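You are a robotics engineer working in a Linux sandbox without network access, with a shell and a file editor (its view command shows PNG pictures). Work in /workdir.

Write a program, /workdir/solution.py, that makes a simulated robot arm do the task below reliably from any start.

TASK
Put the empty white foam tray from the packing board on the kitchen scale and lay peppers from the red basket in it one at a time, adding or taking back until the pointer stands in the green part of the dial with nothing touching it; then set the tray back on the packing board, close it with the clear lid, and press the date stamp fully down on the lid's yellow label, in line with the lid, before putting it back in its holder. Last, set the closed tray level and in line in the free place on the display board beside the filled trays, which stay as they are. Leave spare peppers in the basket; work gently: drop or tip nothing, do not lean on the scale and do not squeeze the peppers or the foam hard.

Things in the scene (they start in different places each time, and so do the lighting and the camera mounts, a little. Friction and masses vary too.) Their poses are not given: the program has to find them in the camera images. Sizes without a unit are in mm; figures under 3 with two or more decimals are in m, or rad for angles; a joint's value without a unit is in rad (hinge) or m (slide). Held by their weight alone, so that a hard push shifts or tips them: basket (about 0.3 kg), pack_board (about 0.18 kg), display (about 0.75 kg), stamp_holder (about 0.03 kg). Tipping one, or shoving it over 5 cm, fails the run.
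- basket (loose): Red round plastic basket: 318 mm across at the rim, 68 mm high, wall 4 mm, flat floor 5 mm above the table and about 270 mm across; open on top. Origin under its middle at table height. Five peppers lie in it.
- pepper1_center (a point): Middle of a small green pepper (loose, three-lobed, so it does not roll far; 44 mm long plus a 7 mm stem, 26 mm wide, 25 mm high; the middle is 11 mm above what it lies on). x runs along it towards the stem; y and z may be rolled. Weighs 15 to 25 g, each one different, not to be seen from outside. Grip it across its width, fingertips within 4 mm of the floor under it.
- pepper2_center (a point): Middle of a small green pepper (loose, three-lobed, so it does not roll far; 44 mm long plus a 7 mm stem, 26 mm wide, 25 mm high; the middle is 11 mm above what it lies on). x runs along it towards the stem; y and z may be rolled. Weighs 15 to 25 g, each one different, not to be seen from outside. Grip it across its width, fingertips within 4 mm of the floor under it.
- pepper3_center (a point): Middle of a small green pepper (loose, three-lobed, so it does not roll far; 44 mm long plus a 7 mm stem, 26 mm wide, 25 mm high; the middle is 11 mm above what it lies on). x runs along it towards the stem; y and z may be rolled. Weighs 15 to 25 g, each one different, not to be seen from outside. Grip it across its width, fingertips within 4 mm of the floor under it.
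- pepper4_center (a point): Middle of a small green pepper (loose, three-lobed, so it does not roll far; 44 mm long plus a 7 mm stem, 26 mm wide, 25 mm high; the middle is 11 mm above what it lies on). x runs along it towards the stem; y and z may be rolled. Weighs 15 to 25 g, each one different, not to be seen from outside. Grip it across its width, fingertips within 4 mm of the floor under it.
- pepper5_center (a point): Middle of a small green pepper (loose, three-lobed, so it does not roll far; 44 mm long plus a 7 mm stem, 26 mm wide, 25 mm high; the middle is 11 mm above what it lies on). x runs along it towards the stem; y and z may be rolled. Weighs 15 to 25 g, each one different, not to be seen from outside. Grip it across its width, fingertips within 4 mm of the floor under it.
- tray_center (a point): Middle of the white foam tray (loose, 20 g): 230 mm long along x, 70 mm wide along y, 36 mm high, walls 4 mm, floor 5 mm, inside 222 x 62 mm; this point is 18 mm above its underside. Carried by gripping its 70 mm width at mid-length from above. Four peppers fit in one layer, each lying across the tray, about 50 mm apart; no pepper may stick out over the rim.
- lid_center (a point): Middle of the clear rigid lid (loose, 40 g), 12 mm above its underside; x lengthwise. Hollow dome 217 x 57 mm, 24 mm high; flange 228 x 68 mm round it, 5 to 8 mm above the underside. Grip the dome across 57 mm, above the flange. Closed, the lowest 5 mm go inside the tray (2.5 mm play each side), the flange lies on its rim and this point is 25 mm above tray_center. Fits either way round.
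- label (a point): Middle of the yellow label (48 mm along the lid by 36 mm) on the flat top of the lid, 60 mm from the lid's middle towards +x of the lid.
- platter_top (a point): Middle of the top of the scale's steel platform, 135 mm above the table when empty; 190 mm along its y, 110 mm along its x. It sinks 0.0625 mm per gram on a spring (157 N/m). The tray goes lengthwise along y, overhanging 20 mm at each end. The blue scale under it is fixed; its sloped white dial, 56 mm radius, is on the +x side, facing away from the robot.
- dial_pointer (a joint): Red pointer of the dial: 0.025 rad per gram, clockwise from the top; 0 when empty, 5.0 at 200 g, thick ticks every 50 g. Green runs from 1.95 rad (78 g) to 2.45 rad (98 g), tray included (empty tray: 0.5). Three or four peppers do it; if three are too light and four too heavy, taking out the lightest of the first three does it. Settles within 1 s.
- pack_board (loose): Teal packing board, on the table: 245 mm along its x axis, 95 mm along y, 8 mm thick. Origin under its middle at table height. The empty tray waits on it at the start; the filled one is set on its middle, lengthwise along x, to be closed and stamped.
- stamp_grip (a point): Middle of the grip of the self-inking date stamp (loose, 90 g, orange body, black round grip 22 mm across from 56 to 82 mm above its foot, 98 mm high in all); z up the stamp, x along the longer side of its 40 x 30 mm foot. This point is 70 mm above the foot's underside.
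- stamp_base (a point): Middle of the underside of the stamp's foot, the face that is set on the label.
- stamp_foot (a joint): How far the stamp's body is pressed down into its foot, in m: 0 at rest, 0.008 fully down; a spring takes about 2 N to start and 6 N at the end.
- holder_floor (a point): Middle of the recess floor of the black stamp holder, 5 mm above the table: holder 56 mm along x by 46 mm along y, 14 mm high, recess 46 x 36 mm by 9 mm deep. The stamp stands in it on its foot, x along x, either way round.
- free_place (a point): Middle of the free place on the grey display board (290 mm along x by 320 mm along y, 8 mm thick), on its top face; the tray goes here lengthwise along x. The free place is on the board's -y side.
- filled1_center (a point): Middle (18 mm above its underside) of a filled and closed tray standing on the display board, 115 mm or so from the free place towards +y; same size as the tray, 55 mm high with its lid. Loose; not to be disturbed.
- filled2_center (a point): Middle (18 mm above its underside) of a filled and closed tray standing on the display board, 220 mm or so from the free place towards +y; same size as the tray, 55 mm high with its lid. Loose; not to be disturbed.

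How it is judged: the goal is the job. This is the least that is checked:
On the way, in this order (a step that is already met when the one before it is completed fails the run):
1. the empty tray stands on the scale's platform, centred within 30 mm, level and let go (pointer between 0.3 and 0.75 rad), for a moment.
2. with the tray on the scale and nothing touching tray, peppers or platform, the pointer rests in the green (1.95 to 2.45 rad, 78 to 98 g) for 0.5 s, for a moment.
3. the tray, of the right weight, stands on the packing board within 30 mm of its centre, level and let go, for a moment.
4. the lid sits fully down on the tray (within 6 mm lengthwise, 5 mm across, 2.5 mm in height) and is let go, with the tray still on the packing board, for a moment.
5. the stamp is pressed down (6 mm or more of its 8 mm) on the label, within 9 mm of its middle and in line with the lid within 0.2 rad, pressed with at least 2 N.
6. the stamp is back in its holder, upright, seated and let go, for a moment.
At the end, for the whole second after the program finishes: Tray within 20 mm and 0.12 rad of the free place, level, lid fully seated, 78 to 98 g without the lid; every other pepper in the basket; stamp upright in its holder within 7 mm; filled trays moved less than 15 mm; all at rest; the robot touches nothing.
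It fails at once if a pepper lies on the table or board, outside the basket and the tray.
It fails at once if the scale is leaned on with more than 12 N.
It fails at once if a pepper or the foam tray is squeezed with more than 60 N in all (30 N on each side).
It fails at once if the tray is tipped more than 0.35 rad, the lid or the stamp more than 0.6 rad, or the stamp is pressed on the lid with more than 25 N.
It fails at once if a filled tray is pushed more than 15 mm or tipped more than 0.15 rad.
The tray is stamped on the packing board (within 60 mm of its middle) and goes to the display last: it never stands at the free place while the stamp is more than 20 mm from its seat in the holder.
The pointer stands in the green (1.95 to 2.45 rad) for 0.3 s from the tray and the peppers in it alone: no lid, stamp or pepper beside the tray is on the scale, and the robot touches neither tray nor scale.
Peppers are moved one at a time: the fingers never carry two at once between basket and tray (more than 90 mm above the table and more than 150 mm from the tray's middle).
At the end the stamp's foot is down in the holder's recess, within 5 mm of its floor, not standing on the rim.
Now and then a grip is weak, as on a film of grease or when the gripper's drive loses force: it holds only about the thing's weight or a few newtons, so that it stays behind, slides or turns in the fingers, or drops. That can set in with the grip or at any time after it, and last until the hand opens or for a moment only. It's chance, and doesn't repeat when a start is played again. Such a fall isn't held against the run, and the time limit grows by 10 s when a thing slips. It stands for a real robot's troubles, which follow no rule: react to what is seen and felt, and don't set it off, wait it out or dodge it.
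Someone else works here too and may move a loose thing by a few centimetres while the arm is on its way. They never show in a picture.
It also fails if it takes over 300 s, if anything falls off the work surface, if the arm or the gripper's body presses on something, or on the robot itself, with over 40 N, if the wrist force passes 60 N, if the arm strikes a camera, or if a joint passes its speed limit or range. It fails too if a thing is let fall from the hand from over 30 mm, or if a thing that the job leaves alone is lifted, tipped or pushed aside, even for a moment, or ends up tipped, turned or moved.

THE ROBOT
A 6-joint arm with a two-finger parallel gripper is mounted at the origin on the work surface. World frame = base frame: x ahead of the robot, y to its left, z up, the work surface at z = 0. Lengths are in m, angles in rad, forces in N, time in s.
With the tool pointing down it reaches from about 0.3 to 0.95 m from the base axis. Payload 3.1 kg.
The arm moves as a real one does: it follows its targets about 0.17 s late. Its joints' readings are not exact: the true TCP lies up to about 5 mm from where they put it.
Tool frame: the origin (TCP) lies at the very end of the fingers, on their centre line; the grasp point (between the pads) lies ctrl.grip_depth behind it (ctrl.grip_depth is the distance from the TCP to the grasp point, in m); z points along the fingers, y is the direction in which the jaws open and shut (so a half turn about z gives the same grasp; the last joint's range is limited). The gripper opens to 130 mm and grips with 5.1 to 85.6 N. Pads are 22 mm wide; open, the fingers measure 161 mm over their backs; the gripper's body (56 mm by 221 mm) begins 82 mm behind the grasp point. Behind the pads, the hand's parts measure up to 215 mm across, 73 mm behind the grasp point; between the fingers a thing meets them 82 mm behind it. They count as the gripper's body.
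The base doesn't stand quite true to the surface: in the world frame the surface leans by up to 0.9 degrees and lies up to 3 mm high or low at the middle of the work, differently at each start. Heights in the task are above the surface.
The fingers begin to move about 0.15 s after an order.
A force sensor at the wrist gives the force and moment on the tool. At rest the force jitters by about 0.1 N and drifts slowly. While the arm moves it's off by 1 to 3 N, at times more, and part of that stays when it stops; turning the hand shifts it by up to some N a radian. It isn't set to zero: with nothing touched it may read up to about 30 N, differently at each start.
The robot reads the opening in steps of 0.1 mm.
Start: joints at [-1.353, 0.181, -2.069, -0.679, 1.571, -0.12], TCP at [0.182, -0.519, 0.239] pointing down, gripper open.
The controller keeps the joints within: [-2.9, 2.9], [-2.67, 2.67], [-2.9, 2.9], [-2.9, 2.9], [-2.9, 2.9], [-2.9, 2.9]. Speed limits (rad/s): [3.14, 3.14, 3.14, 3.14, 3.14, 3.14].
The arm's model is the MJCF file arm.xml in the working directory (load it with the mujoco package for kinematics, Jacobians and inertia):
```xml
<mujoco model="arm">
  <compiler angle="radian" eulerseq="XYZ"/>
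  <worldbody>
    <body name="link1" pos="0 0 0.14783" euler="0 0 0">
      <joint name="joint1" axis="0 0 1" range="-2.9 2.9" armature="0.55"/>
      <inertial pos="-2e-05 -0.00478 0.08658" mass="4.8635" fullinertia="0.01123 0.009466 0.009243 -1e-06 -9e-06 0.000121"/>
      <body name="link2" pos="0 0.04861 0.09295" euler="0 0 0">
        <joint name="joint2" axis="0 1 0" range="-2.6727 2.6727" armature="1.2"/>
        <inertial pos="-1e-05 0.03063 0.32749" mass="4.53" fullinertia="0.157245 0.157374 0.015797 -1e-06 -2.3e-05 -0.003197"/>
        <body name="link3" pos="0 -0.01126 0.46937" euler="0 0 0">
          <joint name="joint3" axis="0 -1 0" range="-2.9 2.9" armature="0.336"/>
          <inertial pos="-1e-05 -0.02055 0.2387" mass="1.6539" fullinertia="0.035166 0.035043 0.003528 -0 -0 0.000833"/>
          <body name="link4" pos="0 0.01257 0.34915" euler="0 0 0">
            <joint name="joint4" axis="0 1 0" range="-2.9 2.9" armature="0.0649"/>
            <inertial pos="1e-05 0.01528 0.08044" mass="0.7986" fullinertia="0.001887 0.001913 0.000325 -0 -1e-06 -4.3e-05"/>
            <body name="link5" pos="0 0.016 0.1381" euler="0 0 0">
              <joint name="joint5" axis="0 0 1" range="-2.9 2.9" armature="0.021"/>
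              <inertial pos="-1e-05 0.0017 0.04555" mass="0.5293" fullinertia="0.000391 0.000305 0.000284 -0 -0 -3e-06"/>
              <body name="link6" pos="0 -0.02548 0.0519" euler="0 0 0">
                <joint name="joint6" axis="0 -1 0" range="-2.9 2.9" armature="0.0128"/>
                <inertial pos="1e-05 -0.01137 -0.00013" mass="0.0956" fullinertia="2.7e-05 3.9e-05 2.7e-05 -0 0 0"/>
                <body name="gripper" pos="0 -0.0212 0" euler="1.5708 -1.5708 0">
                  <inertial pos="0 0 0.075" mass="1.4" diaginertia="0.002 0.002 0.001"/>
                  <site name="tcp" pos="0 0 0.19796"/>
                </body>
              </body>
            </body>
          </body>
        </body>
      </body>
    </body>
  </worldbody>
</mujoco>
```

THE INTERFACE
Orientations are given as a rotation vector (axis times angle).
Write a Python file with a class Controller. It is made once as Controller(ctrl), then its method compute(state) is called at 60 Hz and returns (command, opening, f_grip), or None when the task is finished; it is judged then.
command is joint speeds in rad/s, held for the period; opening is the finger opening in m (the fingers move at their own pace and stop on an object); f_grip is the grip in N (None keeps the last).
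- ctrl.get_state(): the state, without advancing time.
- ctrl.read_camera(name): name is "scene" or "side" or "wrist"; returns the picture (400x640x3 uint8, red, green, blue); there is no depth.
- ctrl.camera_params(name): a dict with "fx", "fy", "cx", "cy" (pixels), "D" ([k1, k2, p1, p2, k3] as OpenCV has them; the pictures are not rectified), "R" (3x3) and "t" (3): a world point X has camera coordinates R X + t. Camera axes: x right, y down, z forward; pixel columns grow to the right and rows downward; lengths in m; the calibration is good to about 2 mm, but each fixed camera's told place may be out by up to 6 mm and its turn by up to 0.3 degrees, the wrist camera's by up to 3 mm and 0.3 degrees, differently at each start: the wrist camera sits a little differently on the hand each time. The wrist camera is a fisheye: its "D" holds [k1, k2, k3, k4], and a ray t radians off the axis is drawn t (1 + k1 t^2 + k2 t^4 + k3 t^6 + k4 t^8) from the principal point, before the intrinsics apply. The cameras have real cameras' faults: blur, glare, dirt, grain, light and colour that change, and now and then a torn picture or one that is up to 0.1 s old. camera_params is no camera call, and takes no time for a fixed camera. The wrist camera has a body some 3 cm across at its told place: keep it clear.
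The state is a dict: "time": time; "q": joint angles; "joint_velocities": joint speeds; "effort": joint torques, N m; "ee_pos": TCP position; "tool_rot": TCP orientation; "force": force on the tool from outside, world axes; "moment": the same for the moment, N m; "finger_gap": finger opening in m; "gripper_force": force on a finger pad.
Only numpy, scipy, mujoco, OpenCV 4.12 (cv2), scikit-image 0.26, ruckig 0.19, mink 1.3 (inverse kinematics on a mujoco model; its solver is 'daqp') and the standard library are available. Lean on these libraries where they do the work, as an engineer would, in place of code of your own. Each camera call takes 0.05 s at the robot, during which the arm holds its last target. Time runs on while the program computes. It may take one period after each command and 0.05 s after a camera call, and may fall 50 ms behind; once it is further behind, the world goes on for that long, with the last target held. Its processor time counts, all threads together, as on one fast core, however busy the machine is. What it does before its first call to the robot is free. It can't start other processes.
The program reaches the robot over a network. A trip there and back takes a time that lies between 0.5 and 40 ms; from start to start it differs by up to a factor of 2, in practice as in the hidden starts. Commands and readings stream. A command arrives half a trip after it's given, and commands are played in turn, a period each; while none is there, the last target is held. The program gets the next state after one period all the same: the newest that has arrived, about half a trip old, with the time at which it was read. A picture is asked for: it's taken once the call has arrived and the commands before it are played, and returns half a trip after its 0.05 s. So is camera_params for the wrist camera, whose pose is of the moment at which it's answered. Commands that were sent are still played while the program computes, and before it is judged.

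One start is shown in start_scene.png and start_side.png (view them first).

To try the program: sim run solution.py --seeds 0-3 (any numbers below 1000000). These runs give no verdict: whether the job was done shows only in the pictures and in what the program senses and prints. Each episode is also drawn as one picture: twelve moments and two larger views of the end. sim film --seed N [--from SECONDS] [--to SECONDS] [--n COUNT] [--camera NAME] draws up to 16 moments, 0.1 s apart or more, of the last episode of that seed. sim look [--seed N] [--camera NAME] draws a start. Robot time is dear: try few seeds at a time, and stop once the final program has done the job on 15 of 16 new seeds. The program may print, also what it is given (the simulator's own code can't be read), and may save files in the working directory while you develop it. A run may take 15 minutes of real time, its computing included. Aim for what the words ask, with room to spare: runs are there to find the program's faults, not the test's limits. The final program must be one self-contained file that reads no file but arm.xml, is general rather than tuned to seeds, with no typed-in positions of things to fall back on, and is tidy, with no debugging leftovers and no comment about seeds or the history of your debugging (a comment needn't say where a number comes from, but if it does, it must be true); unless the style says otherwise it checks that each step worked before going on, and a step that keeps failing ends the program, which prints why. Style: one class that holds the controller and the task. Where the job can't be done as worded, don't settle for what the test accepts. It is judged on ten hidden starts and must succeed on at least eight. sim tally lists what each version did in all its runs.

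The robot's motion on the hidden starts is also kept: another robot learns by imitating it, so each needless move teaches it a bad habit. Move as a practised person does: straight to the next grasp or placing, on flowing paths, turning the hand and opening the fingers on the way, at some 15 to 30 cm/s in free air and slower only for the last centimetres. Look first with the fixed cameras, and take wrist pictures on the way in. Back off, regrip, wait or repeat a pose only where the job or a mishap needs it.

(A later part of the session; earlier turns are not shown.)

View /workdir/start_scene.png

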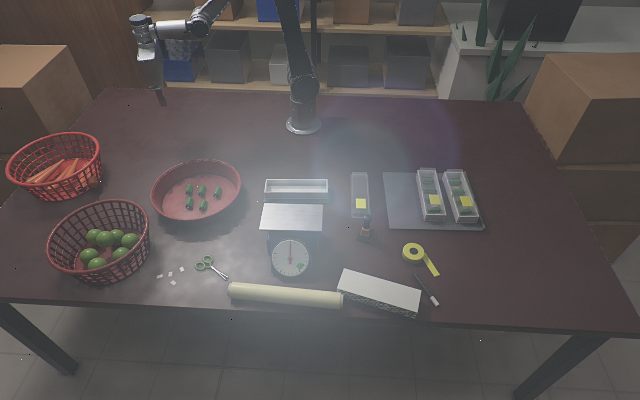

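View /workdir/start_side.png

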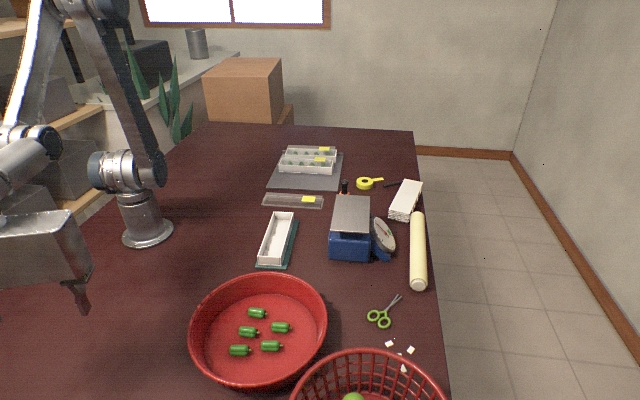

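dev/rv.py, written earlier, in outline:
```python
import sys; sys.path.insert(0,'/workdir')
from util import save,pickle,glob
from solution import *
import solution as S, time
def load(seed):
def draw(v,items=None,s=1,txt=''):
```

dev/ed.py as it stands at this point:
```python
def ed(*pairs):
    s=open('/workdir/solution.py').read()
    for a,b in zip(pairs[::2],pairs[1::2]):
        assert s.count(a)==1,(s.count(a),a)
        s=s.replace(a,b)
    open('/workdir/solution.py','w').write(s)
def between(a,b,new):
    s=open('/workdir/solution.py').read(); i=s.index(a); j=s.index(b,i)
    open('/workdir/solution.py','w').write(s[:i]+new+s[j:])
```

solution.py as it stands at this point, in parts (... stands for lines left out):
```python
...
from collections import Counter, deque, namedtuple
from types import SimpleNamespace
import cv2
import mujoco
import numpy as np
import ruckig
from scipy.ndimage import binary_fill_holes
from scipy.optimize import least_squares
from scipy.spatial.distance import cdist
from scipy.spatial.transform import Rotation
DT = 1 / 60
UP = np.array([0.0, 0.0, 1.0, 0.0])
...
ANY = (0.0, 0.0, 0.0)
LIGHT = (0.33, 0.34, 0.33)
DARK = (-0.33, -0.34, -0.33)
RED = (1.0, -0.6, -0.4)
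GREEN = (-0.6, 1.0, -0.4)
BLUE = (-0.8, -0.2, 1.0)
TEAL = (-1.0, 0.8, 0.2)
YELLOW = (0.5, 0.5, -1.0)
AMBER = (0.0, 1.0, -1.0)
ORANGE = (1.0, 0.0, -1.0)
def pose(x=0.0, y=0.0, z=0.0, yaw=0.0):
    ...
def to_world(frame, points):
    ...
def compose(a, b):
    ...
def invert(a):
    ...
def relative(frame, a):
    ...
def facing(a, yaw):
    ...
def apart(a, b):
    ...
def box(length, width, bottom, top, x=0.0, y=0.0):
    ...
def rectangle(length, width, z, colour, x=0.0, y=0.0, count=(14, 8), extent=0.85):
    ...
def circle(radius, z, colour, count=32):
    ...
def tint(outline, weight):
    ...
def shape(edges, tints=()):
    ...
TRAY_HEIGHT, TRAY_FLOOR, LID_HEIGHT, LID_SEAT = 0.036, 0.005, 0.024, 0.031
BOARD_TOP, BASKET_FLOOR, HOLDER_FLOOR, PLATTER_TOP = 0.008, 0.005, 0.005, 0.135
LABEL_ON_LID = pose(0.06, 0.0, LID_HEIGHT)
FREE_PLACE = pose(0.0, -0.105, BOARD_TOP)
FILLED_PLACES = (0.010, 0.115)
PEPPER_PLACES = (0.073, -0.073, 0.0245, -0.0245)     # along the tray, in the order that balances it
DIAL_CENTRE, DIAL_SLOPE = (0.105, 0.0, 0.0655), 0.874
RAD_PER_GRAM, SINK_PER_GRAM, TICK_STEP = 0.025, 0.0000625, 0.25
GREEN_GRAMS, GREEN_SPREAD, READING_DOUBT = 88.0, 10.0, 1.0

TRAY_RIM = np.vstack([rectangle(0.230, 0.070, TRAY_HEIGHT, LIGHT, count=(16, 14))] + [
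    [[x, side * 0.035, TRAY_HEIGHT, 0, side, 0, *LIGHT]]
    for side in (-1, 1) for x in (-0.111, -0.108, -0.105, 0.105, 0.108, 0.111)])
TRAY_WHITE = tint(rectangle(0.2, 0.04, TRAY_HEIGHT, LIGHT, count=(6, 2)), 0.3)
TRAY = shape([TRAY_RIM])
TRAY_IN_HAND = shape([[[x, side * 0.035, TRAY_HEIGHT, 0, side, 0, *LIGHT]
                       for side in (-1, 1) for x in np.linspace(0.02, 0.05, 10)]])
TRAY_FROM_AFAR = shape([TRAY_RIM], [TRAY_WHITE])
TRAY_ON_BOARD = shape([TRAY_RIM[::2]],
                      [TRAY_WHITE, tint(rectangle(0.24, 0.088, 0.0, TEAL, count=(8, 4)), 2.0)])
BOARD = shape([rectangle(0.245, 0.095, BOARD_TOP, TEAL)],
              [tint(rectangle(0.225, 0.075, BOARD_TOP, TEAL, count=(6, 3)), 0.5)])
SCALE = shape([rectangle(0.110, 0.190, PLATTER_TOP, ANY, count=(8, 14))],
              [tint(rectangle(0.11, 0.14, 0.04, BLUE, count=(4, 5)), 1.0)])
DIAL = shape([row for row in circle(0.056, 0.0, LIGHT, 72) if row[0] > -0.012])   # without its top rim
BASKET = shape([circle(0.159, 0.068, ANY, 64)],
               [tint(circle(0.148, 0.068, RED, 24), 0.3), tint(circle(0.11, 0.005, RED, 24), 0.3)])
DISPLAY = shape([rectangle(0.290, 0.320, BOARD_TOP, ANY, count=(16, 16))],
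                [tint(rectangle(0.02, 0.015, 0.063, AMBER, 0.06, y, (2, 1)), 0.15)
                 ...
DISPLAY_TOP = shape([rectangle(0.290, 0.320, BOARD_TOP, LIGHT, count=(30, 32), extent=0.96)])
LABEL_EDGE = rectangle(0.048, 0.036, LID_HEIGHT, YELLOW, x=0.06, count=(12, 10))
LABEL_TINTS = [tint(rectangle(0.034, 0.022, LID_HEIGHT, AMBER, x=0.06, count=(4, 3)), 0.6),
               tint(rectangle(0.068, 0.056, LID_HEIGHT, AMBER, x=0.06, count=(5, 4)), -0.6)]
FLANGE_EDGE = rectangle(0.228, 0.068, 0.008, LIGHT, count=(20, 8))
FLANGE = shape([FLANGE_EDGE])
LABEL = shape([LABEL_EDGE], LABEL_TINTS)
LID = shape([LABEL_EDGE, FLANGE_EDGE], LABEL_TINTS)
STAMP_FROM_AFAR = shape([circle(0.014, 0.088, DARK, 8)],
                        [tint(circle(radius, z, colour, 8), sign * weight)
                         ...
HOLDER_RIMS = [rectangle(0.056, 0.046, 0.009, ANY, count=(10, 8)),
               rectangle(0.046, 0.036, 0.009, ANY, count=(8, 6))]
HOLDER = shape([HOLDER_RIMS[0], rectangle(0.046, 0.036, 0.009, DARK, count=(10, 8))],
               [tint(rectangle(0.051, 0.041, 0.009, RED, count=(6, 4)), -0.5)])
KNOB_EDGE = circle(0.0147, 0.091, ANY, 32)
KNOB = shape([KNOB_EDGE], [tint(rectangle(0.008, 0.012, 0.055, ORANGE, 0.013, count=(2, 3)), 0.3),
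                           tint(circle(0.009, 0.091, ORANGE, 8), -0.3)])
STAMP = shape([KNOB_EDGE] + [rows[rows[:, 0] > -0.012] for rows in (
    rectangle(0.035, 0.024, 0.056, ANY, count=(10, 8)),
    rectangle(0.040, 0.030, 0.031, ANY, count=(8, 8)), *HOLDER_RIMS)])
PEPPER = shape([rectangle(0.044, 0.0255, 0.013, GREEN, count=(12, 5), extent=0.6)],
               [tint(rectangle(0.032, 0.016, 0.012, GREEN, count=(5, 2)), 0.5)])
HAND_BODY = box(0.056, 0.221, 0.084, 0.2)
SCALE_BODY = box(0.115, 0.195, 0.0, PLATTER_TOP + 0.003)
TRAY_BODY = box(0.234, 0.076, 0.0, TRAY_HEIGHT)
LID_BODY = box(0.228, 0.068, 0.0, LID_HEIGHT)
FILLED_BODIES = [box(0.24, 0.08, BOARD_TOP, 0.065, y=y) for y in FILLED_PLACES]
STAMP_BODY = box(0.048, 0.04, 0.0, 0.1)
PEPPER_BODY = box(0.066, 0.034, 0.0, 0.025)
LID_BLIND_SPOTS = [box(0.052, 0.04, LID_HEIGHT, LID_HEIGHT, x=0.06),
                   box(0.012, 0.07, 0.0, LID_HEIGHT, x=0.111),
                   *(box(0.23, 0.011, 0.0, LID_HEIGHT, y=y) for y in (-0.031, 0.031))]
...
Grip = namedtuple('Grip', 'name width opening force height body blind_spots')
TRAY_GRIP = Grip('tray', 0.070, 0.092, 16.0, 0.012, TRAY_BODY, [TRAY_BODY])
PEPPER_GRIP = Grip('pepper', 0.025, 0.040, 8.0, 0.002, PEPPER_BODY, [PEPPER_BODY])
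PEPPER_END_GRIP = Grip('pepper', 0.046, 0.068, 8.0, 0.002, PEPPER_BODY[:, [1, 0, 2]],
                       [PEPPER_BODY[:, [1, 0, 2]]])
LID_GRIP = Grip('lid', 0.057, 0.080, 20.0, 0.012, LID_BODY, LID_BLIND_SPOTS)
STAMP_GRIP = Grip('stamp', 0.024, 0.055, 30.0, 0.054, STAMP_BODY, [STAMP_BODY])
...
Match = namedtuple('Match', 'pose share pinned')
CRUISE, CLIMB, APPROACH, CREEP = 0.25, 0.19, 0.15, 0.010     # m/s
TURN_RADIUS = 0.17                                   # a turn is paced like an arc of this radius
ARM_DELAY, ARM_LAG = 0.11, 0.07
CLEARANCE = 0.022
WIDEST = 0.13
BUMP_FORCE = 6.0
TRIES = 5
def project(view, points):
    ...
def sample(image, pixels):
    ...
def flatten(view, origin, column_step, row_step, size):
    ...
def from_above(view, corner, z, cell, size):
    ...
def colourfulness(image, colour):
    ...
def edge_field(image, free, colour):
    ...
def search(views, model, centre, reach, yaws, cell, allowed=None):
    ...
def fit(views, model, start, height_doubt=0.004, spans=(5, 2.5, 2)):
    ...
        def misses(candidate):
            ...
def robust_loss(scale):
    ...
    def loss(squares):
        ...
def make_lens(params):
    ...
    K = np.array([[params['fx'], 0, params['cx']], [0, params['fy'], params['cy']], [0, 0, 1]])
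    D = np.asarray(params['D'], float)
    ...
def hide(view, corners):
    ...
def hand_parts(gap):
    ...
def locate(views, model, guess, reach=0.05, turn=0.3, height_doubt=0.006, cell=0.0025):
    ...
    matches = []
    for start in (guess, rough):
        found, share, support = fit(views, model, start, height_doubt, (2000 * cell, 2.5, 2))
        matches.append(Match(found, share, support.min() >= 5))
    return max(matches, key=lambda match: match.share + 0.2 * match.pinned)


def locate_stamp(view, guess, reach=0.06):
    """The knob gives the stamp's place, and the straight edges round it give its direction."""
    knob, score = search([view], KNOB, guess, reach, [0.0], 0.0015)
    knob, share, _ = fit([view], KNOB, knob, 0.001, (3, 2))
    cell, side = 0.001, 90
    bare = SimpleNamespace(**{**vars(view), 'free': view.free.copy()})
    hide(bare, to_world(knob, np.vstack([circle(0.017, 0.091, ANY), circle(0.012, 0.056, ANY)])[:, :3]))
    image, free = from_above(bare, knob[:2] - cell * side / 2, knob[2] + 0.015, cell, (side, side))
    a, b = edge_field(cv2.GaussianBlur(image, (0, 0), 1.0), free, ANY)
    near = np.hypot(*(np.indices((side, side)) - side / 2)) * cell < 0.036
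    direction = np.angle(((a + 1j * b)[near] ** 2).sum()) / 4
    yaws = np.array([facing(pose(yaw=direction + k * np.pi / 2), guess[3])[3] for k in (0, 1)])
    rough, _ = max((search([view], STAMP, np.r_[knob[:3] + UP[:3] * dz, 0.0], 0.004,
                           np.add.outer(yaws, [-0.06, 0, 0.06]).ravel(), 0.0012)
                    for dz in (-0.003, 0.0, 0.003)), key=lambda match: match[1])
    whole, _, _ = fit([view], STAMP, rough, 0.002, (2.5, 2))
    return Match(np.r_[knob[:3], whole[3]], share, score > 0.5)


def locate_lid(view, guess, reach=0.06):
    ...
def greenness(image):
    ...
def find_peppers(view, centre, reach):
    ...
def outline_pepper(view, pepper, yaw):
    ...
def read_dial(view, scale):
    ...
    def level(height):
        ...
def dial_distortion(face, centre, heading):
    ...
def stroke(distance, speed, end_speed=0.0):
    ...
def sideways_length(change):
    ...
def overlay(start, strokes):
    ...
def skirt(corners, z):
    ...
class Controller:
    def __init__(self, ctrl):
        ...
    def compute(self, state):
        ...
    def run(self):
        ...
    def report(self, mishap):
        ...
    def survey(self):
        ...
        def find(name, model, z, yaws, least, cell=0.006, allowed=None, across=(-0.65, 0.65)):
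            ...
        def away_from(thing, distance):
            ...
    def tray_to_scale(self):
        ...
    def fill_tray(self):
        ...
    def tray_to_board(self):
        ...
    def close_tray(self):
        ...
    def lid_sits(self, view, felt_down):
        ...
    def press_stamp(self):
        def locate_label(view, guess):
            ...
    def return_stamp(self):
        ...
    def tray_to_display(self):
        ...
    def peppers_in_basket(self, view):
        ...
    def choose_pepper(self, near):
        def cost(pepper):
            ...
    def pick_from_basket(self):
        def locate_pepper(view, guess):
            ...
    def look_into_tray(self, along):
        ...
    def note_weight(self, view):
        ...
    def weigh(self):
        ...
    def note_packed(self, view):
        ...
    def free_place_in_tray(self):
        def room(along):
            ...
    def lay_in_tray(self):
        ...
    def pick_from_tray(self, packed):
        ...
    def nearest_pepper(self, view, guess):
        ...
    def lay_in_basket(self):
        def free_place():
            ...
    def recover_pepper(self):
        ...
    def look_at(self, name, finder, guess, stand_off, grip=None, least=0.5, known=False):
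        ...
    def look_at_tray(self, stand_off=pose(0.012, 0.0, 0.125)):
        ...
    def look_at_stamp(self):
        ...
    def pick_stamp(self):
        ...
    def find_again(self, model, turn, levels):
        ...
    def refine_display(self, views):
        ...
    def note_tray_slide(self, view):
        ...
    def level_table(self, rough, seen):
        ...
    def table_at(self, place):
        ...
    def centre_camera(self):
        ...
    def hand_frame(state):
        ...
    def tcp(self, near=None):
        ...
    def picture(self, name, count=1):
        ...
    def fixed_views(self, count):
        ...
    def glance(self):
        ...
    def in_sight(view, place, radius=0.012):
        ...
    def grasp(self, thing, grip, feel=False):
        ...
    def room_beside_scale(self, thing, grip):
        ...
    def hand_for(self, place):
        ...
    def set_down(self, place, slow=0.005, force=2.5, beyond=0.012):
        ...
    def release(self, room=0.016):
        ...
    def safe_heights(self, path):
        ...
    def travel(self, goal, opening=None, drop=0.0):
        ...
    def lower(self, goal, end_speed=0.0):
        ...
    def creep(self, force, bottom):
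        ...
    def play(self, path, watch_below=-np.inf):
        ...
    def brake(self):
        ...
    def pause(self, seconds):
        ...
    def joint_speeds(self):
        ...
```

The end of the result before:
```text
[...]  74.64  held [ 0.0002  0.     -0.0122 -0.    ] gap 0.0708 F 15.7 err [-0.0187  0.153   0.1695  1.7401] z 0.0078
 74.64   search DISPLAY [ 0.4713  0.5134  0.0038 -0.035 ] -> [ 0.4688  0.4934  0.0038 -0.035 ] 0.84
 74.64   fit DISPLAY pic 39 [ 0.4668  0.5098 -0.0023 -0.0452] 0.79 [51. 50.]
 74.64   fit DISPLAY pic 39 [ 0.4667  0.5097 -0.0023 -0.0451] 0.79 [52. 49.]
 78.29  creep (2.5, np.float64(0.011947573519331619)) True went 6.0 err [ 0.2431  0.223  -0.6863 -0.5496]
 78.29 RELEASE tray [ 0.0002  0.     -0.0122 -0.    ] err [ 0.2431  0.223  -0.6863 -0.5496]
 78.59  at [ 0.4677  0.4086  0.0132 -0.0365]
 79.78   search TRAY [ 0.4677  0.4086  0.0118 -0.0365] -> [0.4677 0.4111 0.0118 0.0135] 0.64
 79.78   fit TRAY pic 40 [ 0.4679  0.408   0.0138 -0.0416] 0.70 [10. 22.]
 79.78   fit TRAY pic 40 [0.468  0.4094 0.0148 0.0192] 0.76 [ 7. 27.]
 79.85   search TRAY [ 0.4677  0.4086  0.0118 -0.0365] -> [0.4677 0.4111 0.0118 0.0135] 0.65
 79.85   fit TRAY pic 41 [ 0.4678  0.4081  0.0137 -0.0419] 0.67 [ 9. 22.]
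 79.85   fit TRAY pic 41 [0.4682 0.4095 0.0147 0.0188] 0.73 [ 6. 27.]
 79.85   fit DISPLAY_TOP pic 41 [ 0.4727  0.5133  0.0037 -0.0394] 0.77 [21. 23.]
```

```bash
cd /workdir/dev; python rv.py 24 "[2,12,14,15,16,19,24,25,30,32,37,41]"
```

View /workdir/pics/a.png

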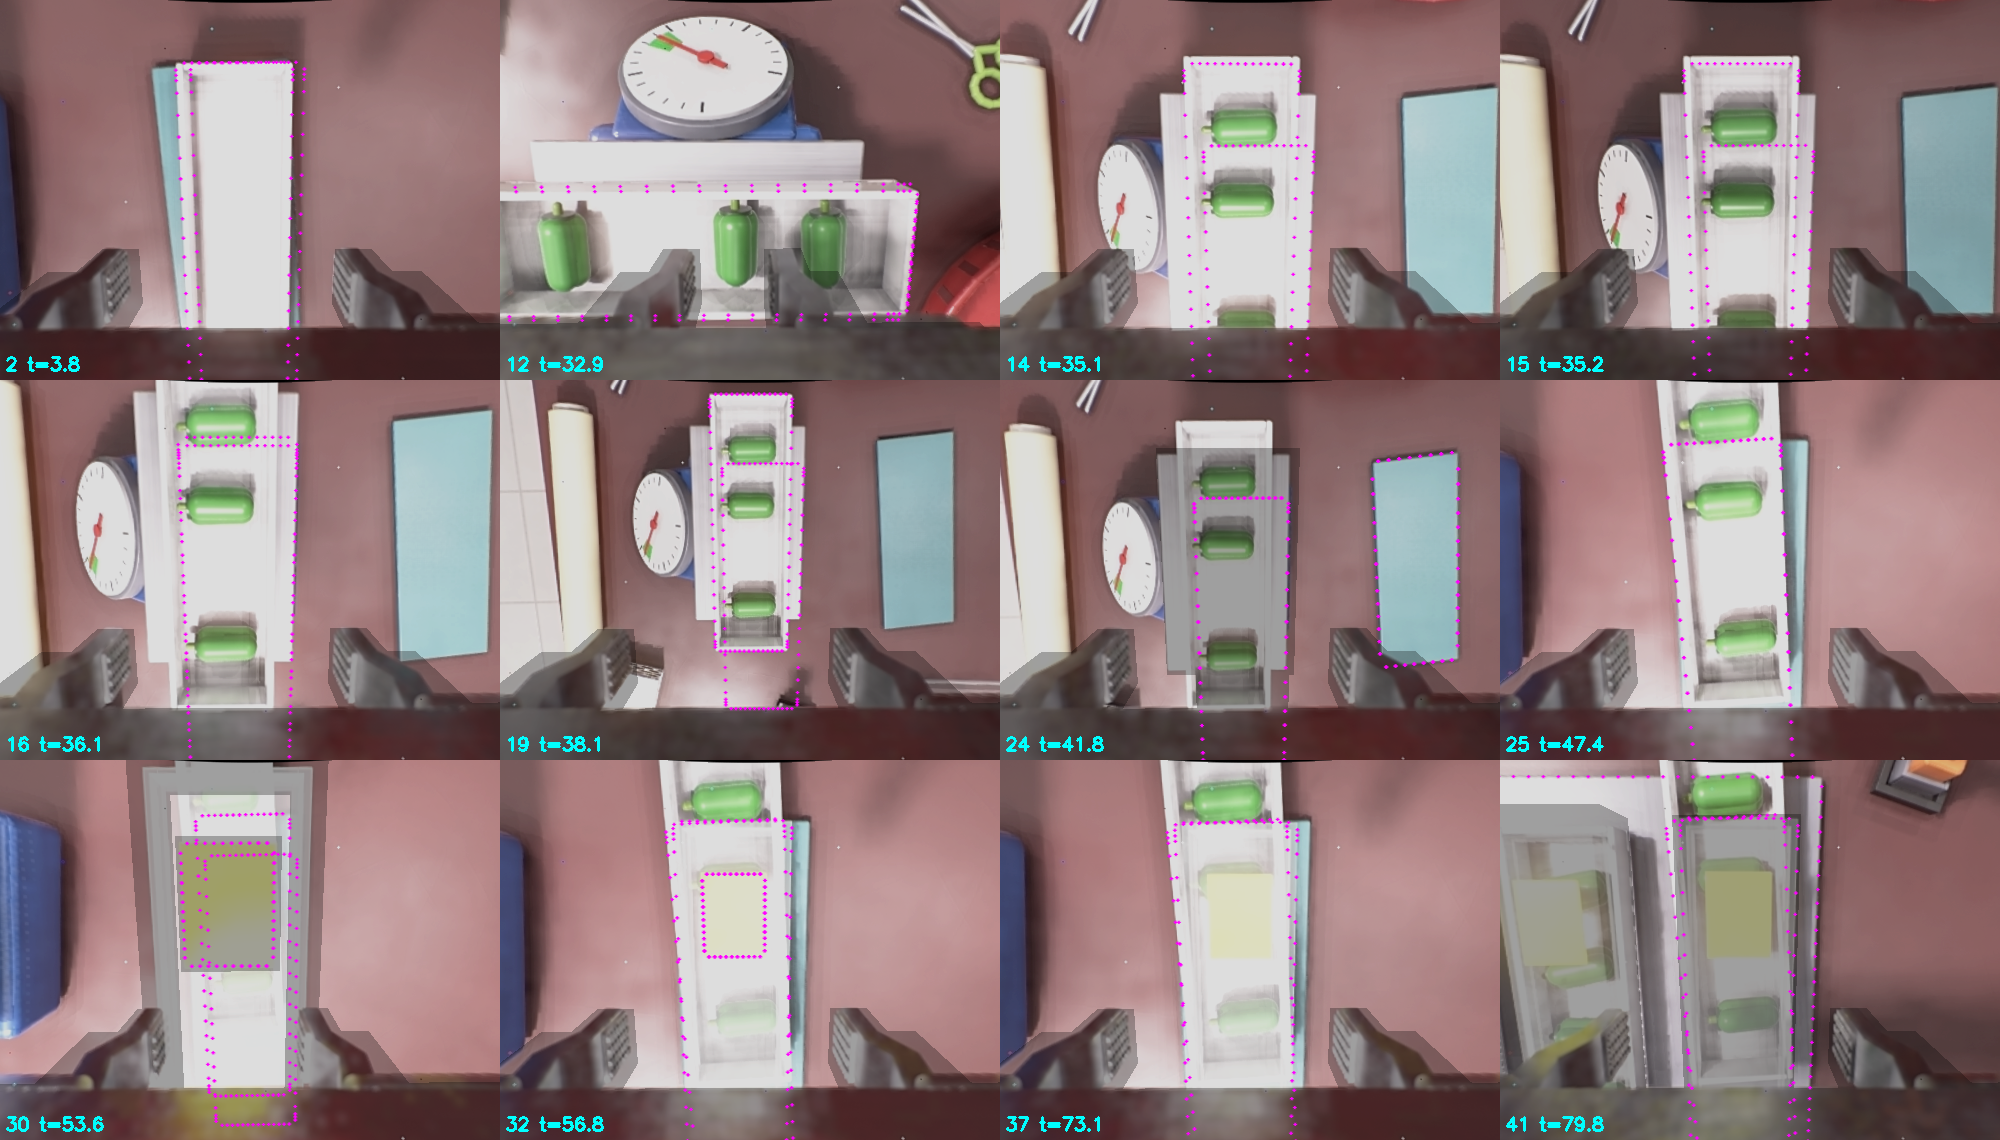

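```bash
cd /workdir/dev; ls ../data/r*.pkl; cat > t21.py <<'E'
from rv import *
for s in [3,4,5,6,7,8,9,10,12,13,14,15,16,17,18,19,20,24]:
    pics,log=load(s); o=[]
    for i,v in enumerate(pics):
        f=[x for x in v.fits if x[0]=='TRAY']
        if len(f)!=2: continue
        g=f[0][2]
        if abs(np.cos(v.tcp[3]-g[3]))<.5: continue
        m=locate([v],TRAY,g); d=relative(g,m.pose)*1e3
        o.append('#%d %.2f (%.0f,%.0f) z%.1f'%(i,m.share,d[0],d[1],m.pose[2]*1e3))
    print(s,' | '.join(o))
E
python t21.py
```

```text
../data/r0.pkl
../data/r1.pkl
../data/r10.pkl
../data/r11.pkl
../data/r12.pkl
../data/r13.pkl
../data/r14.pkl
../data/r15.pkl
../data/r16.pkl
../data/r17.pkl
../data/r18.pkl
../data/r19.pkl
../data/r2.pkl
../data/r20.pkl
../data/r24.pkl
../data/r3.pkl
../data/r4.pkl
../data/r5.pkl
../data/r6.pkl
../data/r7.pkl
../data/r8.pkl
../data/r9.pkl
3 
4 
5 
6 
7 
8 
9 
10 
12 #2 1.00 (1,10) z12.3 | #21 0.40 (-46,34) z136.6 | #24 1.00 (-0,1) z11.0 | #25 0.98 (0,-0) z12.0 | #29 1.00 (-0,0) z11.7 | #32 0.89 (21,-12) z15.6
13 #2 1.00 (2,4) z10.6 | #13 0.29 (-57,51) z133.0 | #15 1.00 (-0,0) z11.0 | #16 1.00 (0,0) z10.0 | #20 1.00 (-0,0) z10.9 | #23 0.89 (23,-14) z13.9
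14 #2 1.00 (-1,4) z9.2 | #21 0.31 (-47,38) z134.4 | #23 1.00 (-0,1) z9.3 | #24 1.00 (0,-0) z9.6 | #29 1.00 (0,0) z11.5 | #32 0.89 (22,-13) z10.6
15 #2 1.00 (2,5) z6.2 | #17 0.27 (-55,59) z129.7 | #19 1.00 (-1,0) z6.4 | #20 1.00 (1,-0) z8.2 | #25 1.00 (-0,-0) z7.7 | #28 0.86 (23,-14) z12.8
16 #2 0.58 (-17,21) z1.7 | #3 0.62 (-20,21) z0.9 | #4 0.93 (-17,4) z14.8 | #19 0.00 (0,0) z136.7 | #21 1.00 (-0,1) z13.9 | #22 1.00 (1,0) z15.6 | #26 1.00 (-0,-0) z15.8 | #29 0.89 (23,-13) z15.6
17 #2 1.00 (-1,5) z9.9 | #13 0.40 (-46,34) z134.5 | #14 0.00 (0,0) z133.4 | #16 1.00 (-1,0) z11.1 | #17 1.00 (0,0) z10.9 | #21 1.00 (0,0) z11.1 | #24 0.89 (23,-15) z16.0
18 #2 1.00 (5,3) z10.4 | #13 0.27 (-50,56) z131.5 | #16 1.00 (0,1) z9.8 | #17 0.89 (0,0) z13.4 | #21 0.89 (0,-0) z10.8 | #24 0.86 (23,-13) z14.1
19 #2 1.00 (0,2) z6.5 | #21 0.35 (-44,32) z127.1 | #23 1.00 (0,1) z5.5 | #24 1.00 (0,-0) z6.7 | #28 1.00 (0,-0) z5.8 | #31 0.89 (22,-14) z12.5
20 #2 1.00 (-6,2) z12.0 | #13 0.36 (-56,40) z135.1 | #16 1.00 (-0,1) z10.2 | #17 1.00 (0,-0) z12.3 | #22 1.00 (0,-0) z11.9 | #25 0.89 (21,-12) z12.8
24 #2 1.00 (0,6) z8.2 | #14 0.66 (-49,-13) z131.3 | #15 0.84 (-49,-13) z130.4 | #16 0.63 (0,-1) z134.0 | #17 0.57 (0,-1) z134.1 | #18 0.66 (-2,-2) z139.3 | #19 0.99 (52,11) z132.9 | #20 0.74 (-49,-13) z132.0 | #21 0.79 (-49,-13) z131.2 | #22 0.63 (0,-1) z132.9 | #23 0.68 (-5,-1) z133.8 | #24 1.00 (53,11) z133.2 | #25 0.71 (-1,1) z9.5 | #26 0.71 (-0,1) z9.3 | #29 0.35 (-0,-5) z7.7 | #30 0.35 (-0,-6) z7.7 | #31 0.68 (-0,2) z16.4 | #32 0.68 (-0,2) z12.9 | #36 0.70 (-1,-2) z7.2 | #37 0.73 (-2,-0) z22.1 | #40 0.76 (0,1) z14.8 | #41 0.45 (32,11) z17.1
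```

```bash
cd /workdir/dev; cat > t22.py <<'E'
from rv import *
D=[]
for s in [12,13,14,15,16,17,18,19,20,24]:
    pics,log=load(s)
    for i,v in enumerate(pics):
        f=[x for x in v.fits if x[0]=='TRAY']
        if len(f)!=2: continue
        g=f[0][2]
        if abs(np.cos(v.tcp[3]-g[3]))<.5: continue
        lid=any(x[0]=='LABEL' and x[1][2]>.1 for x in v.fits)
        w=v if lid else v.bare
        if s==24 and i>24: continue
        m=locate([w],TRAY,g); truth=m.pose
        if s==24 and i>=14: truth=pose(.6724,-.0012,.1329,-1.5776)
        D.append((s,i,SimpleNamespace(image=w.image,free=w.free,K=w.K,R=w.R,t=w.t,name='wrist'),g,truth))
        print(s,i,'%.2f'%m.share,(relative(g,truth)*1e3).round(),end=' | ')
    print()
pickle.dump(D,open('/tmp/trays.pkl','wb'))
E
python t22.py; python rv.py 16 "[2,3,4,19]"
```

View /workdir/pics/a.png

```text
12 2 1.00 [ 1. 10.  5.  4.] | 12 21 1.00 [ 1. -0. -1.  1.] | 12 24 1.00 [-0.  1.  1. -1.] | 12 25 0.98 [ 0. -0.  1.  1.] | 12 29 1.00 [-0.  0. -0.  0.] | 12 32 1.00 [ 0.  1. -5.  2.] | 
13 2 1.00 [2. 4. 3. 5.] | 13 13 0.85 [ 1. -0. -2.  1.] | 13 15 1.00 [-0.  0.  2. -3.] | 13 16 1.00 [ 0.  0. -1. -0.] | 13 20 1.00 [-0.  0.  1.  1.] | 13 23 1.00 [ 1.  0.  1. -1.] | 
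14 2 1.00 [-1.  4.  8.  9.] | 14 21 1.00 [-1.  2.  1. -0.] | 14 23 1.00 [-0.  1. -1.  2.] | 14 24 1.00 [ 0. -0.  0. -1.] | 14 29 1.00 [ 0.  0.  2. -1.] | 14 32 1.00 [ 1.  0. -2.  2.] | 
15 2 1.00 [2. 5. 4. 3.] | 15 17 0.96 [ 1. -0. -1. -4.] | 15 19 1.00 [-1.  0.  3.  0.] | 15 20 1.00 [ 1. -0.  2. -1.] | 15 25 1.00 [-0. -0. -0.  1.] | 15 28 1.00 [1. 1. 1. 1.] | 
16 2 0.58 [-17.  21.  -1. -69.] | 16 3 0.62 [-20.  21.  -2. -69.] | 16 4 0.93 [-17.   4.  12.  10.] | 16 19 1.00 [-2.  1.  1.  2.] | 16 21 1.00 [-0.  1. -1.  1.] | 16 22 1.00 [1. 0. 2. 0.] | 16 26 1.00 [-0. -0.  0.  0.] | 16 29 0.93 [-0.  0. -1.  3.] | 
17 2 1.00 [-1.  5.  5.  4.] | 17 13 0.93 [ 2. -2. -1. -2.] | 17 14 0.91 [-0. -4.  0. -5.] | 17 16 1.00 [-1.  0.  1. -1.] | 17 17 1.00 [ 0.  0. -0. -0.] | 17 21 1.00 [0. 0. 0. 0.] | 17 24 1.00 [ 1.  0.  1. -2.] | 
18 2 1.00 [5. 3. 6. 9.] | 18 13 1.00 [-1.  0.  4. 15.] | 18 16 1.00 [ 0.  1. -0. -2.] | 18 17 0.89 [ 0.  0.  4. -2.] | 18 21 0.89 [ 0. -0. -3.  2.] | 18 24 0.98 [ 1.  0. -3. -1.] | 
19 2 1.00 [ 0.  2. -6.  2.] | 19 21 1.00 [-1. -2.  4. 33.] | 19 23 1.00 [ 0.  1. -0. -1.] | 19 24 1.00 [ 0. -0.  1. -0.] | 19 28 1.00 [ 0. -0. -1.  1.] | 19 31 1.00 [ 0.  0. -3.  1.] | 
20 2 1.00 [-6.  2.  7. 14.] | 20 13 1.00 [-0.  1.  0. -0.] | 20 16 1.00 [-0.  1. -0.  1.] | 20 17 1.00 [ 0. -0.  2. -1.] | 20 22 1.00 [ 0. -0. -0. -0.] | 20 25 1.00 [ 0.  1. -5.  2.] | 
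24 2 1.00 [0. 6. 6. 5.] | 24 14 0.66 [ 4. -2.  1. -2.] | 24 15 0.84 [ 4. -2.  1. -2.] | 24 16 0.63 [53. 11.  2.  0.] | 24 17 0.57 [53. 11.  2.  0.] | 24 18 0.66 [53. 11.  2.  0.] | 24 19 0.99 [53. 11.  2.  0.] | 24 20 0.74 [ 4. -2.  1. -2.] | 24 21 0.79 [ 4. -2.  1. -2.] | 24 22 0.63 [53. 11.  2. -1.] | 24 23 0.68 [53. 11.  2. -1.] | 24 24 0.80 [53. 11.  2. -1.] |
```

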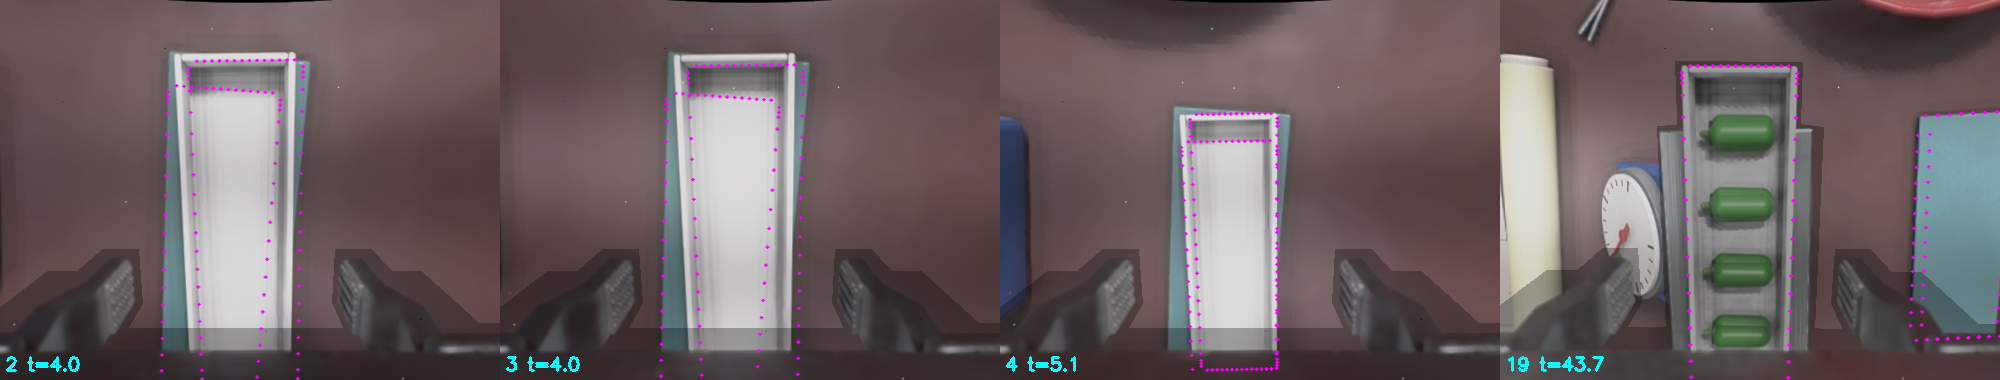

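```bash
cd /workdir/dev; cat > e32.py <<'E'
from ed import *
ed('''def locate_stamp(view, guess, reach=0.06):''','''def locate_tray(view, guess, height_doubt=0.006):
    """Fit the rim from starts ever further from the guess, until one is beyond doubt.

    A pepper or the floor's edge can pass for the tray's end, but then a side runs on past it.
    """
    def starts():
        yield guess
        for reach, turn in ((0.014, 0.06), (0.05, 0.3)):
            for dz in (0.0, 0.008, -0.008):
                yaws = np.arange(-turn, turn + 0.01, 0.03)
                yield search([view], TRAY, guess + UP * dz, reach, yaws, 0.002)[0]

    def runs_on(tray, end, side):
        strips = [[[end * x, side * y, TRAY_HEIGHT] for x in np.linspace(0.119, 0.127, 5)]
                  for y in (0.033, 0.0375)]
        pixels = project(view, to_world(tray, strips))
        inside, outside = sample(view.image, pixels) @ LIGHT
        return sample(view.free, pixels).min() == 255 and np.min(inside - outside) > 25

    best, best_merit = None, -np.inf
    for start in starts():
        tray, share, support = fit([view], TRAY, start, height_doubt, (4, 2.5, 2))
        share -= 0.3 * any(runs_on(tray, end, side) for end in (-1, 1) for side in (-1, 1))
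        pinned = support.min() >= 5
        merit = share + 0.2 * pinned - 2 * apart(tray, guess) - 5 * abs(tray[2] - guess[2])
        if merit > best_merit:
            best, best_merit = Match(tray, share, pinned), merit
        if best.pinned and best.share > 0.95:
            break
    return best


def locate_stamp(view, guess, reach=0.06):''')
E
python e32.py; cat > t23.py <<'E'
from rv import *
D=pickle.load(open('/tmp/trays.pkl','rb')); rng=np.random.default_rng(0)
res={}
for s,i,v,g,truth in D:
    t=time.process_time(); m=locate_tray(v,g); t=time.process_time()-t
    if s==16 and i<5: truth=m.pose; print('16:',m)
    e=relative(truth,m.pose)*1e3
    if m.share<.95 or np.abs(e[:3]).max()>1.5 or t>.05: print(s,i,'%.2f'%m.share,m.pinned,e.round(),'%.0f ms'%(t*1e3))
    if s==24 and i in (16,17,22,23): continue
    for kind,r,z in (('near',.006,.006),('near',.008,.01),('far',.035,.004),('far',.025,.004)):
        a=rng.uniform(0,7); p=truth+pose(r*np.cos(a),r*np.sin(a),rng.uniform(-z,z),rng.uniform(-4*r,4*r))
        for n,f in (('old',lambda:locate([v],TRAY,p)),('new',lambda:locate_tray(v,p))):
            m=f(); e=relative(truth,m.pose)*1e3; ok=np.abs(e[:2]).max()<2.5 and abs(e[2])<5
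            res.setdefault((kind,n),[]).append((ok,m.share*m.pinned))
            if not ok and n=='new': print('   bad',s,i,kind,'%.2f'%m.share,m.pinned,e.round())
for k,r in res.items():
    r=np.array(r); print(k,'ok',r[:,0].mean().round(2),'min good',np.sort(r[r[:,0]==1,1])[:4].round(2),'max bad',np.sort(r[r[:,0]==0,1])[-5:].round(2))
E
python t23.py
```

```text
13 13 0.87 True [ 0.  0. -0.  0.] 207 ms
   bad 13 16 near 0.96 True [ 0.  6. -4.  4.]
   bad 13 16 near 0.96 True [ 0.  6. -4.  4.]
   bad 13 16 far 0.96 True [ 1.  6. -4.  4.]
   bad 15 19 near 1.00 True [-1. -1.  6. -1.]
   bad 15 19 near 1.00 True [-1. -1.  6. -1.]
16: Match(pose=array([ 0.4407,  0.0254,  0.0144, -1.408 ]), share=np.float64(1.0), pinned=np.True_)
16: Match(pose=array([ 0.4407,  0.0257,  0.0143, -1.4088]), share=np.float64(1.0), pinned=np.True_)
16: Match(pose=array([ 0.4406,  0.0255,  0.015 , -1.4093]), share=np.float64(1.0), pinned=np.True_)
17 13 0.96 True [ 0.  0. -0. -0.] 65 ms
17 14 0.91 True [ 0.  0. -0. -0.] 157 ms
18 17 0.96 True [ 0.  0. -0. -1.] 82 ms
   bad 18 17 near 1.00 True [-2.  2. 18.  1.]
18 21 0.89 True [-0.  0.  0.  0.] 175 ms
   bad 18 21 near 0.91 True [-1. -6.  8. -2.]
   bad 19 24 near 0.98 True [  1.   7. -12.   1.]
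   bad 19 24 far 0.98 True [  2.   7. -12.   1.]
24 14 0.74 True [  0. -11.  -1.   2.] 198 ms
   bad 24 14 near 0.74 True [  0. -11.  -1.   2.]
   bad 24 14 near 0.74 True [  0. -11.  -1.   2.]
   bad 24 14 far 0.74 True [  0. -11.  -1.   2.]
   bad 24 14 far 0.44 True [-53. -11.  -1.   2.]
24 15 0.78 True [ 0. -0. -3. -2.] 205 ms
   bad 24 15 near 0.80 True [  0. -11.  -2.  -1.]
   bad 24 15 far 0.52 True [-53. -11.  -2.  -0.]
   bad 24 15 far 0.70 True [-2. 12. 14. -0.]
24 16 0.35 True [-53. -12.   1.  -0.] 146 ms
24 17 0.34 True [-57. -12.   2.  -3.] 154 ms
24 18 0.36 True [-54. -12.   6.   0.] 163 ms
24 19 0.99 True [-0.  0. -0. -0.] 105 ms
24 20 0.76 True [  0. -11.  -0.  -0.] 117 ms
   bad 24 20 near 0.76 True [  0. -11.  -0.  -0.]
   bad 24 20 far 0.42 True [-43. -11.  -1.   2.]
   bad 24 20 far 0.76 True [  0. -11.  -0.  -0.]
24 21 0.78 True [  0. -11.  -1.  -0.] 116 ms
   bad 24 21 near 0.78 True [  0. -11.  -2.   0.]
   bad 24 21 far 0.52 True [-53. -11.  -1.   1.]
   bad 24 21 far 0.78 True [  0. -11.  -2.   0.]
24 22 0.33 True [-52. -12.   0.  -1.] 134 ms
24 23 0.38 True [-57. -12.   1.  -1.] 135 ms
24 24 0.47 True [-55. -12.   5.  -0.] 122 ms
('near', 'old') ok 0.85 min good [0.62 0.68 0.76 0.81] max bad [0.82 0.91 0.93 0.93 0.98]
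('near', 'new') ok 0.91 min good [0.63 0.74 0.75 0.75] max bad [0.96 0.98 1.   1.   1.  ]
('far', 'old') ok 0.9 min good [0.68 0.74 0.75 0.81] max bad [0.79 0.79 0.82 0.84 1.  ]
('far', 'new') ok 0.92 min good [0.75 0.75 0.81 0.81] max bad [0.74 0.76 0.78 0.96 0.98]
```

```bash
cd /workdir/dev; cat > e33.py <<'E'
from ed import *
src=open('../solution.py').read()
a=src.index('def locate_tray('); b=src.index('def locate_stamp(')
open('../solution.py','w').write(src[:a]+'''def corner_contrast(view, tray):
    """How much brighter than its surroundings the faintest corner in sight is.

    A pepper, the floor or the platter can pass for an edge of the tray, but they make no corner:
    the rim is missing there, or runs on past it.
    """
    contrasts = []
    for end, side in ((1, 1), (1, -1), (-1, 1), (-1, -1)):
        strips = [[[end * (x + dx), side * y, TRAY_HEIGHT] for dx in (0.0, 0.003, 0.006)]
                  for x in (0.107, 0.119) for y in (0.0333, 0.038)]
        pixels = project(view, to_world(tray, strips))
        if sample(view.free, pixels).min() == 255:
            rim, beside, beyond, diagonal = (sample(view.image, pixels) @ LIGHT).mean(axis=1)
            contrasts.append(min(rim - beyond, rim - beside - max(beyond - diagonal, 0.0)))
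    return min(contrasts, default=0.0)


def locate_tray(view, guess, height_range):
    """Fit the rim from starts ever further from the guess, until a match is beyond doubt."""
    def starts():
        yield guess
        for reach, turn in ((0.007, 0.03), (0.05, 0.3)):
            for dz in (0.0, height_range / 2, -height_range / 2):
                yaws = np.arange(-turn, turn + 0.01, 0.03)
                yield search([view], TRAY, guess + UP * dz, reach, yaws, 0.002)[0]

    best, best_merit = None, -np.inf
    for start in starts():
        tray, share, support = fit([view], TRAY, start, 0.006, (4, 2.5, 2))
        contrast = corner_contrast(view, tray)
        pinned = support.min() >= 5 and contrast > 4 and abs(tray[2] - guess[2]) < height_range
        merit = share + pinned + min(contrast, 40) / 200 - 2 * apart(tray, guess)
        if merit > best_merit:
            best, best_merit = Match(tray, share, pinned), merit
        if merit > 2.02:
            break
    return best


'''+src[b:])
E
python e33.py; sed -i 's/locate_tray(v,g)/locate_tray(v,g,.016 if i<5 else .008)/; s/locate_tray(v,p)/locate_tray(v,p,.016 if z>.007 else .008)/' t23.py; cat >> t23.py <<'E'
print([(s,i,round(float(corner_contrast(v,t)))) for s,i,v,g,t in D])
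E
python t23.py
```

```text
12 2 1.00 True [ 0. -0.  0. -0.] 117 ms
13 13 0.85 True [-0. -0.  0.  0.] 9 ms
   bad 13 16 near 0.96 True [ 0.  6. -4.  4.]
   bad 13 16 near 0.96 True [ 0.  6. -4.  4.]
   bad 15 19 near 1.00 True [-1. -1.  6. -1.]
   bad 15 19 near 1.00 True [-1. -1.  6. -1.]
16: Match(pose=array([ 0.4407,  0.0254,  0.0144, -1.408 ]), share=np.float64(1.0), pinned=np.True_)
16: Match(pose=array([ 0.4407,  0.0257,  0.0143, -1.4088]), share=np.float64(1.0), pinned=np.True_)
16: Match(pose=array([ 0.4406,  0.0255,  0.015 , -1.4093]), share=np.float64(1.0), pinned=np.True_)
   bad 16 26 near 0.93 True [-9. -0. -0. -0.]
16 29 0.93 True [ 0.  0. -0. -0.] 7 ms
17 13 0.93 True [ 0.  0. -0. -0.] 10 ms
17 14 0.91 True [ 0. -0.  0.  0.] 23 ms
18 2 0.89 True [-7. -0. -0. -0.] 12 ms
18 17 0.89 True [ 0. -0. -0. -0.] 11 ms
18 21 0.89 True [ 0. -0. -0.  0.] 10 ms
24 14 0.67 True [ 0. -0. -0. -4.] 154 ms
   bad 24 14 near 0.74 False [  0. -11.  -1.   2.]
   bad 24 14 far 0.74 False [-53. -11.  -1.   1.]
24 15 0.78 True [ 0. -0. -3. -2.] 171 ms
   bad 24 15 near 0.80 False [  0. -11.  -2.  -1.]
   bad 24 15 far 0.82 False [-53. -11.  -2.  -0.]
   bad 24 15 far 0.84 False [-53. -11.  -3.  -0.]
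24 16 0.65 False [-53. -12.   1.  -0.] 142 ms
24 17 0.64 False [-57. -12.   2.  -3.] 131 ms
24 18 0.68 False [-54. -12.   6.   0.] 143 ms
24 19 0.99 True [-0.  0. -0. -0.] 98 ms
24 20 0.63 True [ 0.  0. -0. -5.] 168 ms
   bad 24 20 far 0.74 False [-52. -11.  -0.   0.]
   bad 24 20 far 0.70 False [-43. -11.  -1.   2.]
24 21 0.74 True [ 0.  0. -1. -4.] 140 ms
   bad 24 21 near 0.78 False [  0. -11.  -1.  -0.]
   bad 24 21 far 0.79 False [-53. -11.  -1.   1.]
   bad 24 21 far 0.78 False [  0. -11.  -1.  -1.]
24 22 0.63 True [-52. -12.   0.  -1.] 124 ms
24 23 0.68 False [-57. -12.   1.  -1.] 124 ms
24 24 0.80 False [-55. -12.   6.  -1.] 129 ms
('near', 'old') ok 0.85 min good [0.62 0.68 0.76 0.81] max bad [0.82 0.91 0.93 0.93 0.98]
('near', 'new') ok 0.94 min good [0.61 0.63 0.67 0.74] max bad [0.93 0.96 0.96 1.   1.  ]
('far', 'old') ok 0.9 min good [0.68 0.74 0.75 0.81] max bad [0.79 0.79 0.82 0.84 1.  ]
('far', 'new') ok 0.95 min good [0.67 0.75 0.75 0.81] max bad [0. 0. 0. 0. 0.]
[(12, 2, 72), (12, 21, 90), (12, 24, 58), (12, 25, 72), (12, 29, 75), (12, 32, 69), (13, 2, 99), (13, 13, 92), (13, 15, 59), (13, 16, 80), (13, 20, 74), (13, 23, 62), (14, 2, 80), (14, 21, 68), (14, 23, 50), (14, 24, 70), (14, 29, 30), (14, 32, 56), (15, 2, 106), (15, 17, 80), (15, 19, 42), (15, 20, 58), (15, 25, 67), (15, 28, 63), (16, 2, -6), (16, 3, -3), (16, 4, -1), (16, 19, 99), (16, 21, 53), (16, 22, 28), (16, 26, 55), (16, 29, 56), (17, 2, 83), (17, 13, 95), (17, 14, 92), (17, 16, 53), (17, 17, 58), (17, 21, 66), (17, 24, 58), (18, 2, 92), (18, 13, 79), (18, 16, 59), (18, 17, 69), (18, 21, 70), (18, 24, 34), (19, 2, 72), (19, 21, 87), (19, 23, 57), (19, 24, 69), (19, 28, 72), (19, 31, 59), (20, 2, 64), (20, 13, 104), (20, 16, 66), (20, 17, 67), (20, 22, 60), (20, 25, 72), (24, 2, 67), (24, 14, 97), (24, 15, 113), (24, 16, 0), (24, 17, 0), (24, 18, 84), (24, 19, 46), (24, 20, 98), (24, 21, 105), (24, 22, 0), (24, 23, 0), (24, 24, 99)]
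```

```bash
cd /workdir/dev; cat > e34.py <<'E'
from ed import *
ed("""        for reach, turn in ((0.007, 0.03), (0.05, 0.3)):
            for dz in (0.0, height_range / 2, -height_range / 2):
                yaws = np.arange(-turn, turn + 0.01, 0.03)
                yield search([view], TRAY, guess + UP * dz, reach, yaws, 0.002)[0]
""","""        for dz in (0.0, height_range / 2, -height_range / 2):
            for model, yaws in ((TRAY, np.arange(-0.3, 0.31, 0.03)), (TRAY_ENDS, [0.0])):
                yield search([view], model, guess + UP * dz, 0.05, yaws, 0.002)[0]
""")
ed("contrast > 4 and","contrast > 12 and")
ed("min(contrast, 40) / 200 - 2 * apart(tray, guess)","min(contrast, 60) / 400 - apart(tray, guess)")
ed("        if merit > 2.02:\n","        if pinned and share > 0.96:\n")
ed("TRAY = shape([TRAY_RIM])\n","TRAY = shape([TRAY_RIM])\nTRAY_ENDS = shape([TRAY_RIM[np.abs(TRAY_RIM[:, 0]) > 0.1]])\n")
E
python e34.py; sed -i '$d' t23.py; python t23.py
```

```text
12 2 1.00 True [ 0. -0.  0. -0.] 59 ms
13 13 0.85 True [-0. -0.  0.  0.] 137 ms
15 17 0.96 True [-0. -0.  0.  0.] 119 ms
   bad 15 19 near 1.00 True [-1. -1.  6. -1.]
   bad 15 19 near 1.00 True [-1. -1.  6. -1.]
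16: Match(pose=array([ 0.4407,  0.0254,  0.0144, -1.408 ]), share=np.float64(1.0), pinned=np.True_)
16: Match(pose=array([ 0.4407,  0.0257,  0.0143, -1.4088]), share=np.float64(1.0), pinned=np.True_)
16: Match(pose=array([ 0.4406,  0.0255,  0.015 , -1.4093]), share=np.float64(1.0), pinned=np.True_)
16 29 0.93 True [ 0.  0. -0. -0.] 191 ms
17 13 0.93 True [-0. -0.  0.  0.] 121 ms
17 14 0.91 True [ 0.  0. -0. -0.] 127 ms
18 17 0.93 True [ 0.  0. -0. -0.] 137 ms
18 21 0.89 True [-0. -0.  0.  0.] 128 ms
24 14 0.67 True [ 0. -0. -0. -4.] 142 ms
24 15 0.78 True [ 0. -0. -3. -2.] 135 ms
   bad 24 15 far 0.82 False [-53. -11.  -2.  -0.]
   bad 24 15 far 0.35 True [  1.   5.  -0. -51.]
24 16 0.65 False [-53. -12.   1.  -0.] 174 ms
24 17 0.68 False [-93. -12.   4.   1.] 192 ms
24 18 0.66 False [-54. -12.   6.   0.] 167 ms
24 20 0.63 True [ 0.  0. -0. -5.] 143 ms
   bad 24 20 far 0.74 False [-52. -11.  -0.   0.]
24 21 0.74 True [ 0.  0. -1. -4.] 152 ms
   bad 24 21 far 0.39 True [  0.   4.   1. -40.]
   bad 24 21 far 0.78 False [  0. -11.  -1.  -1.]
24 22 0.71 False [-93. -12.   1.  -3.] 136 ms
24 23 0.74 False [-93. -12.   2.  -1.] 157 ms
24 24 0.81 True [-0. -0.  1. -1.] 158 ms
('near', 'old') ok 0.85 min good [0.62 0.68 0.76 0.81] max bad [0.82 0.91 0.93 0.93 0.98]
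('near', 'new') ok 0.98 min good [0.61 0.61 0.67 0.67] max bad [1. 1.]
('far', 'old') ok 0.9 min good [0.68 0.74 0.75 0.81] max bad [0.79 0.79 0.82 0.84 1.  ]
('far', 'new') ok 0.96 min good [0.43 0.67 0.67 0.75] max bad [0.   0.   0.   0.35 0.39]
```

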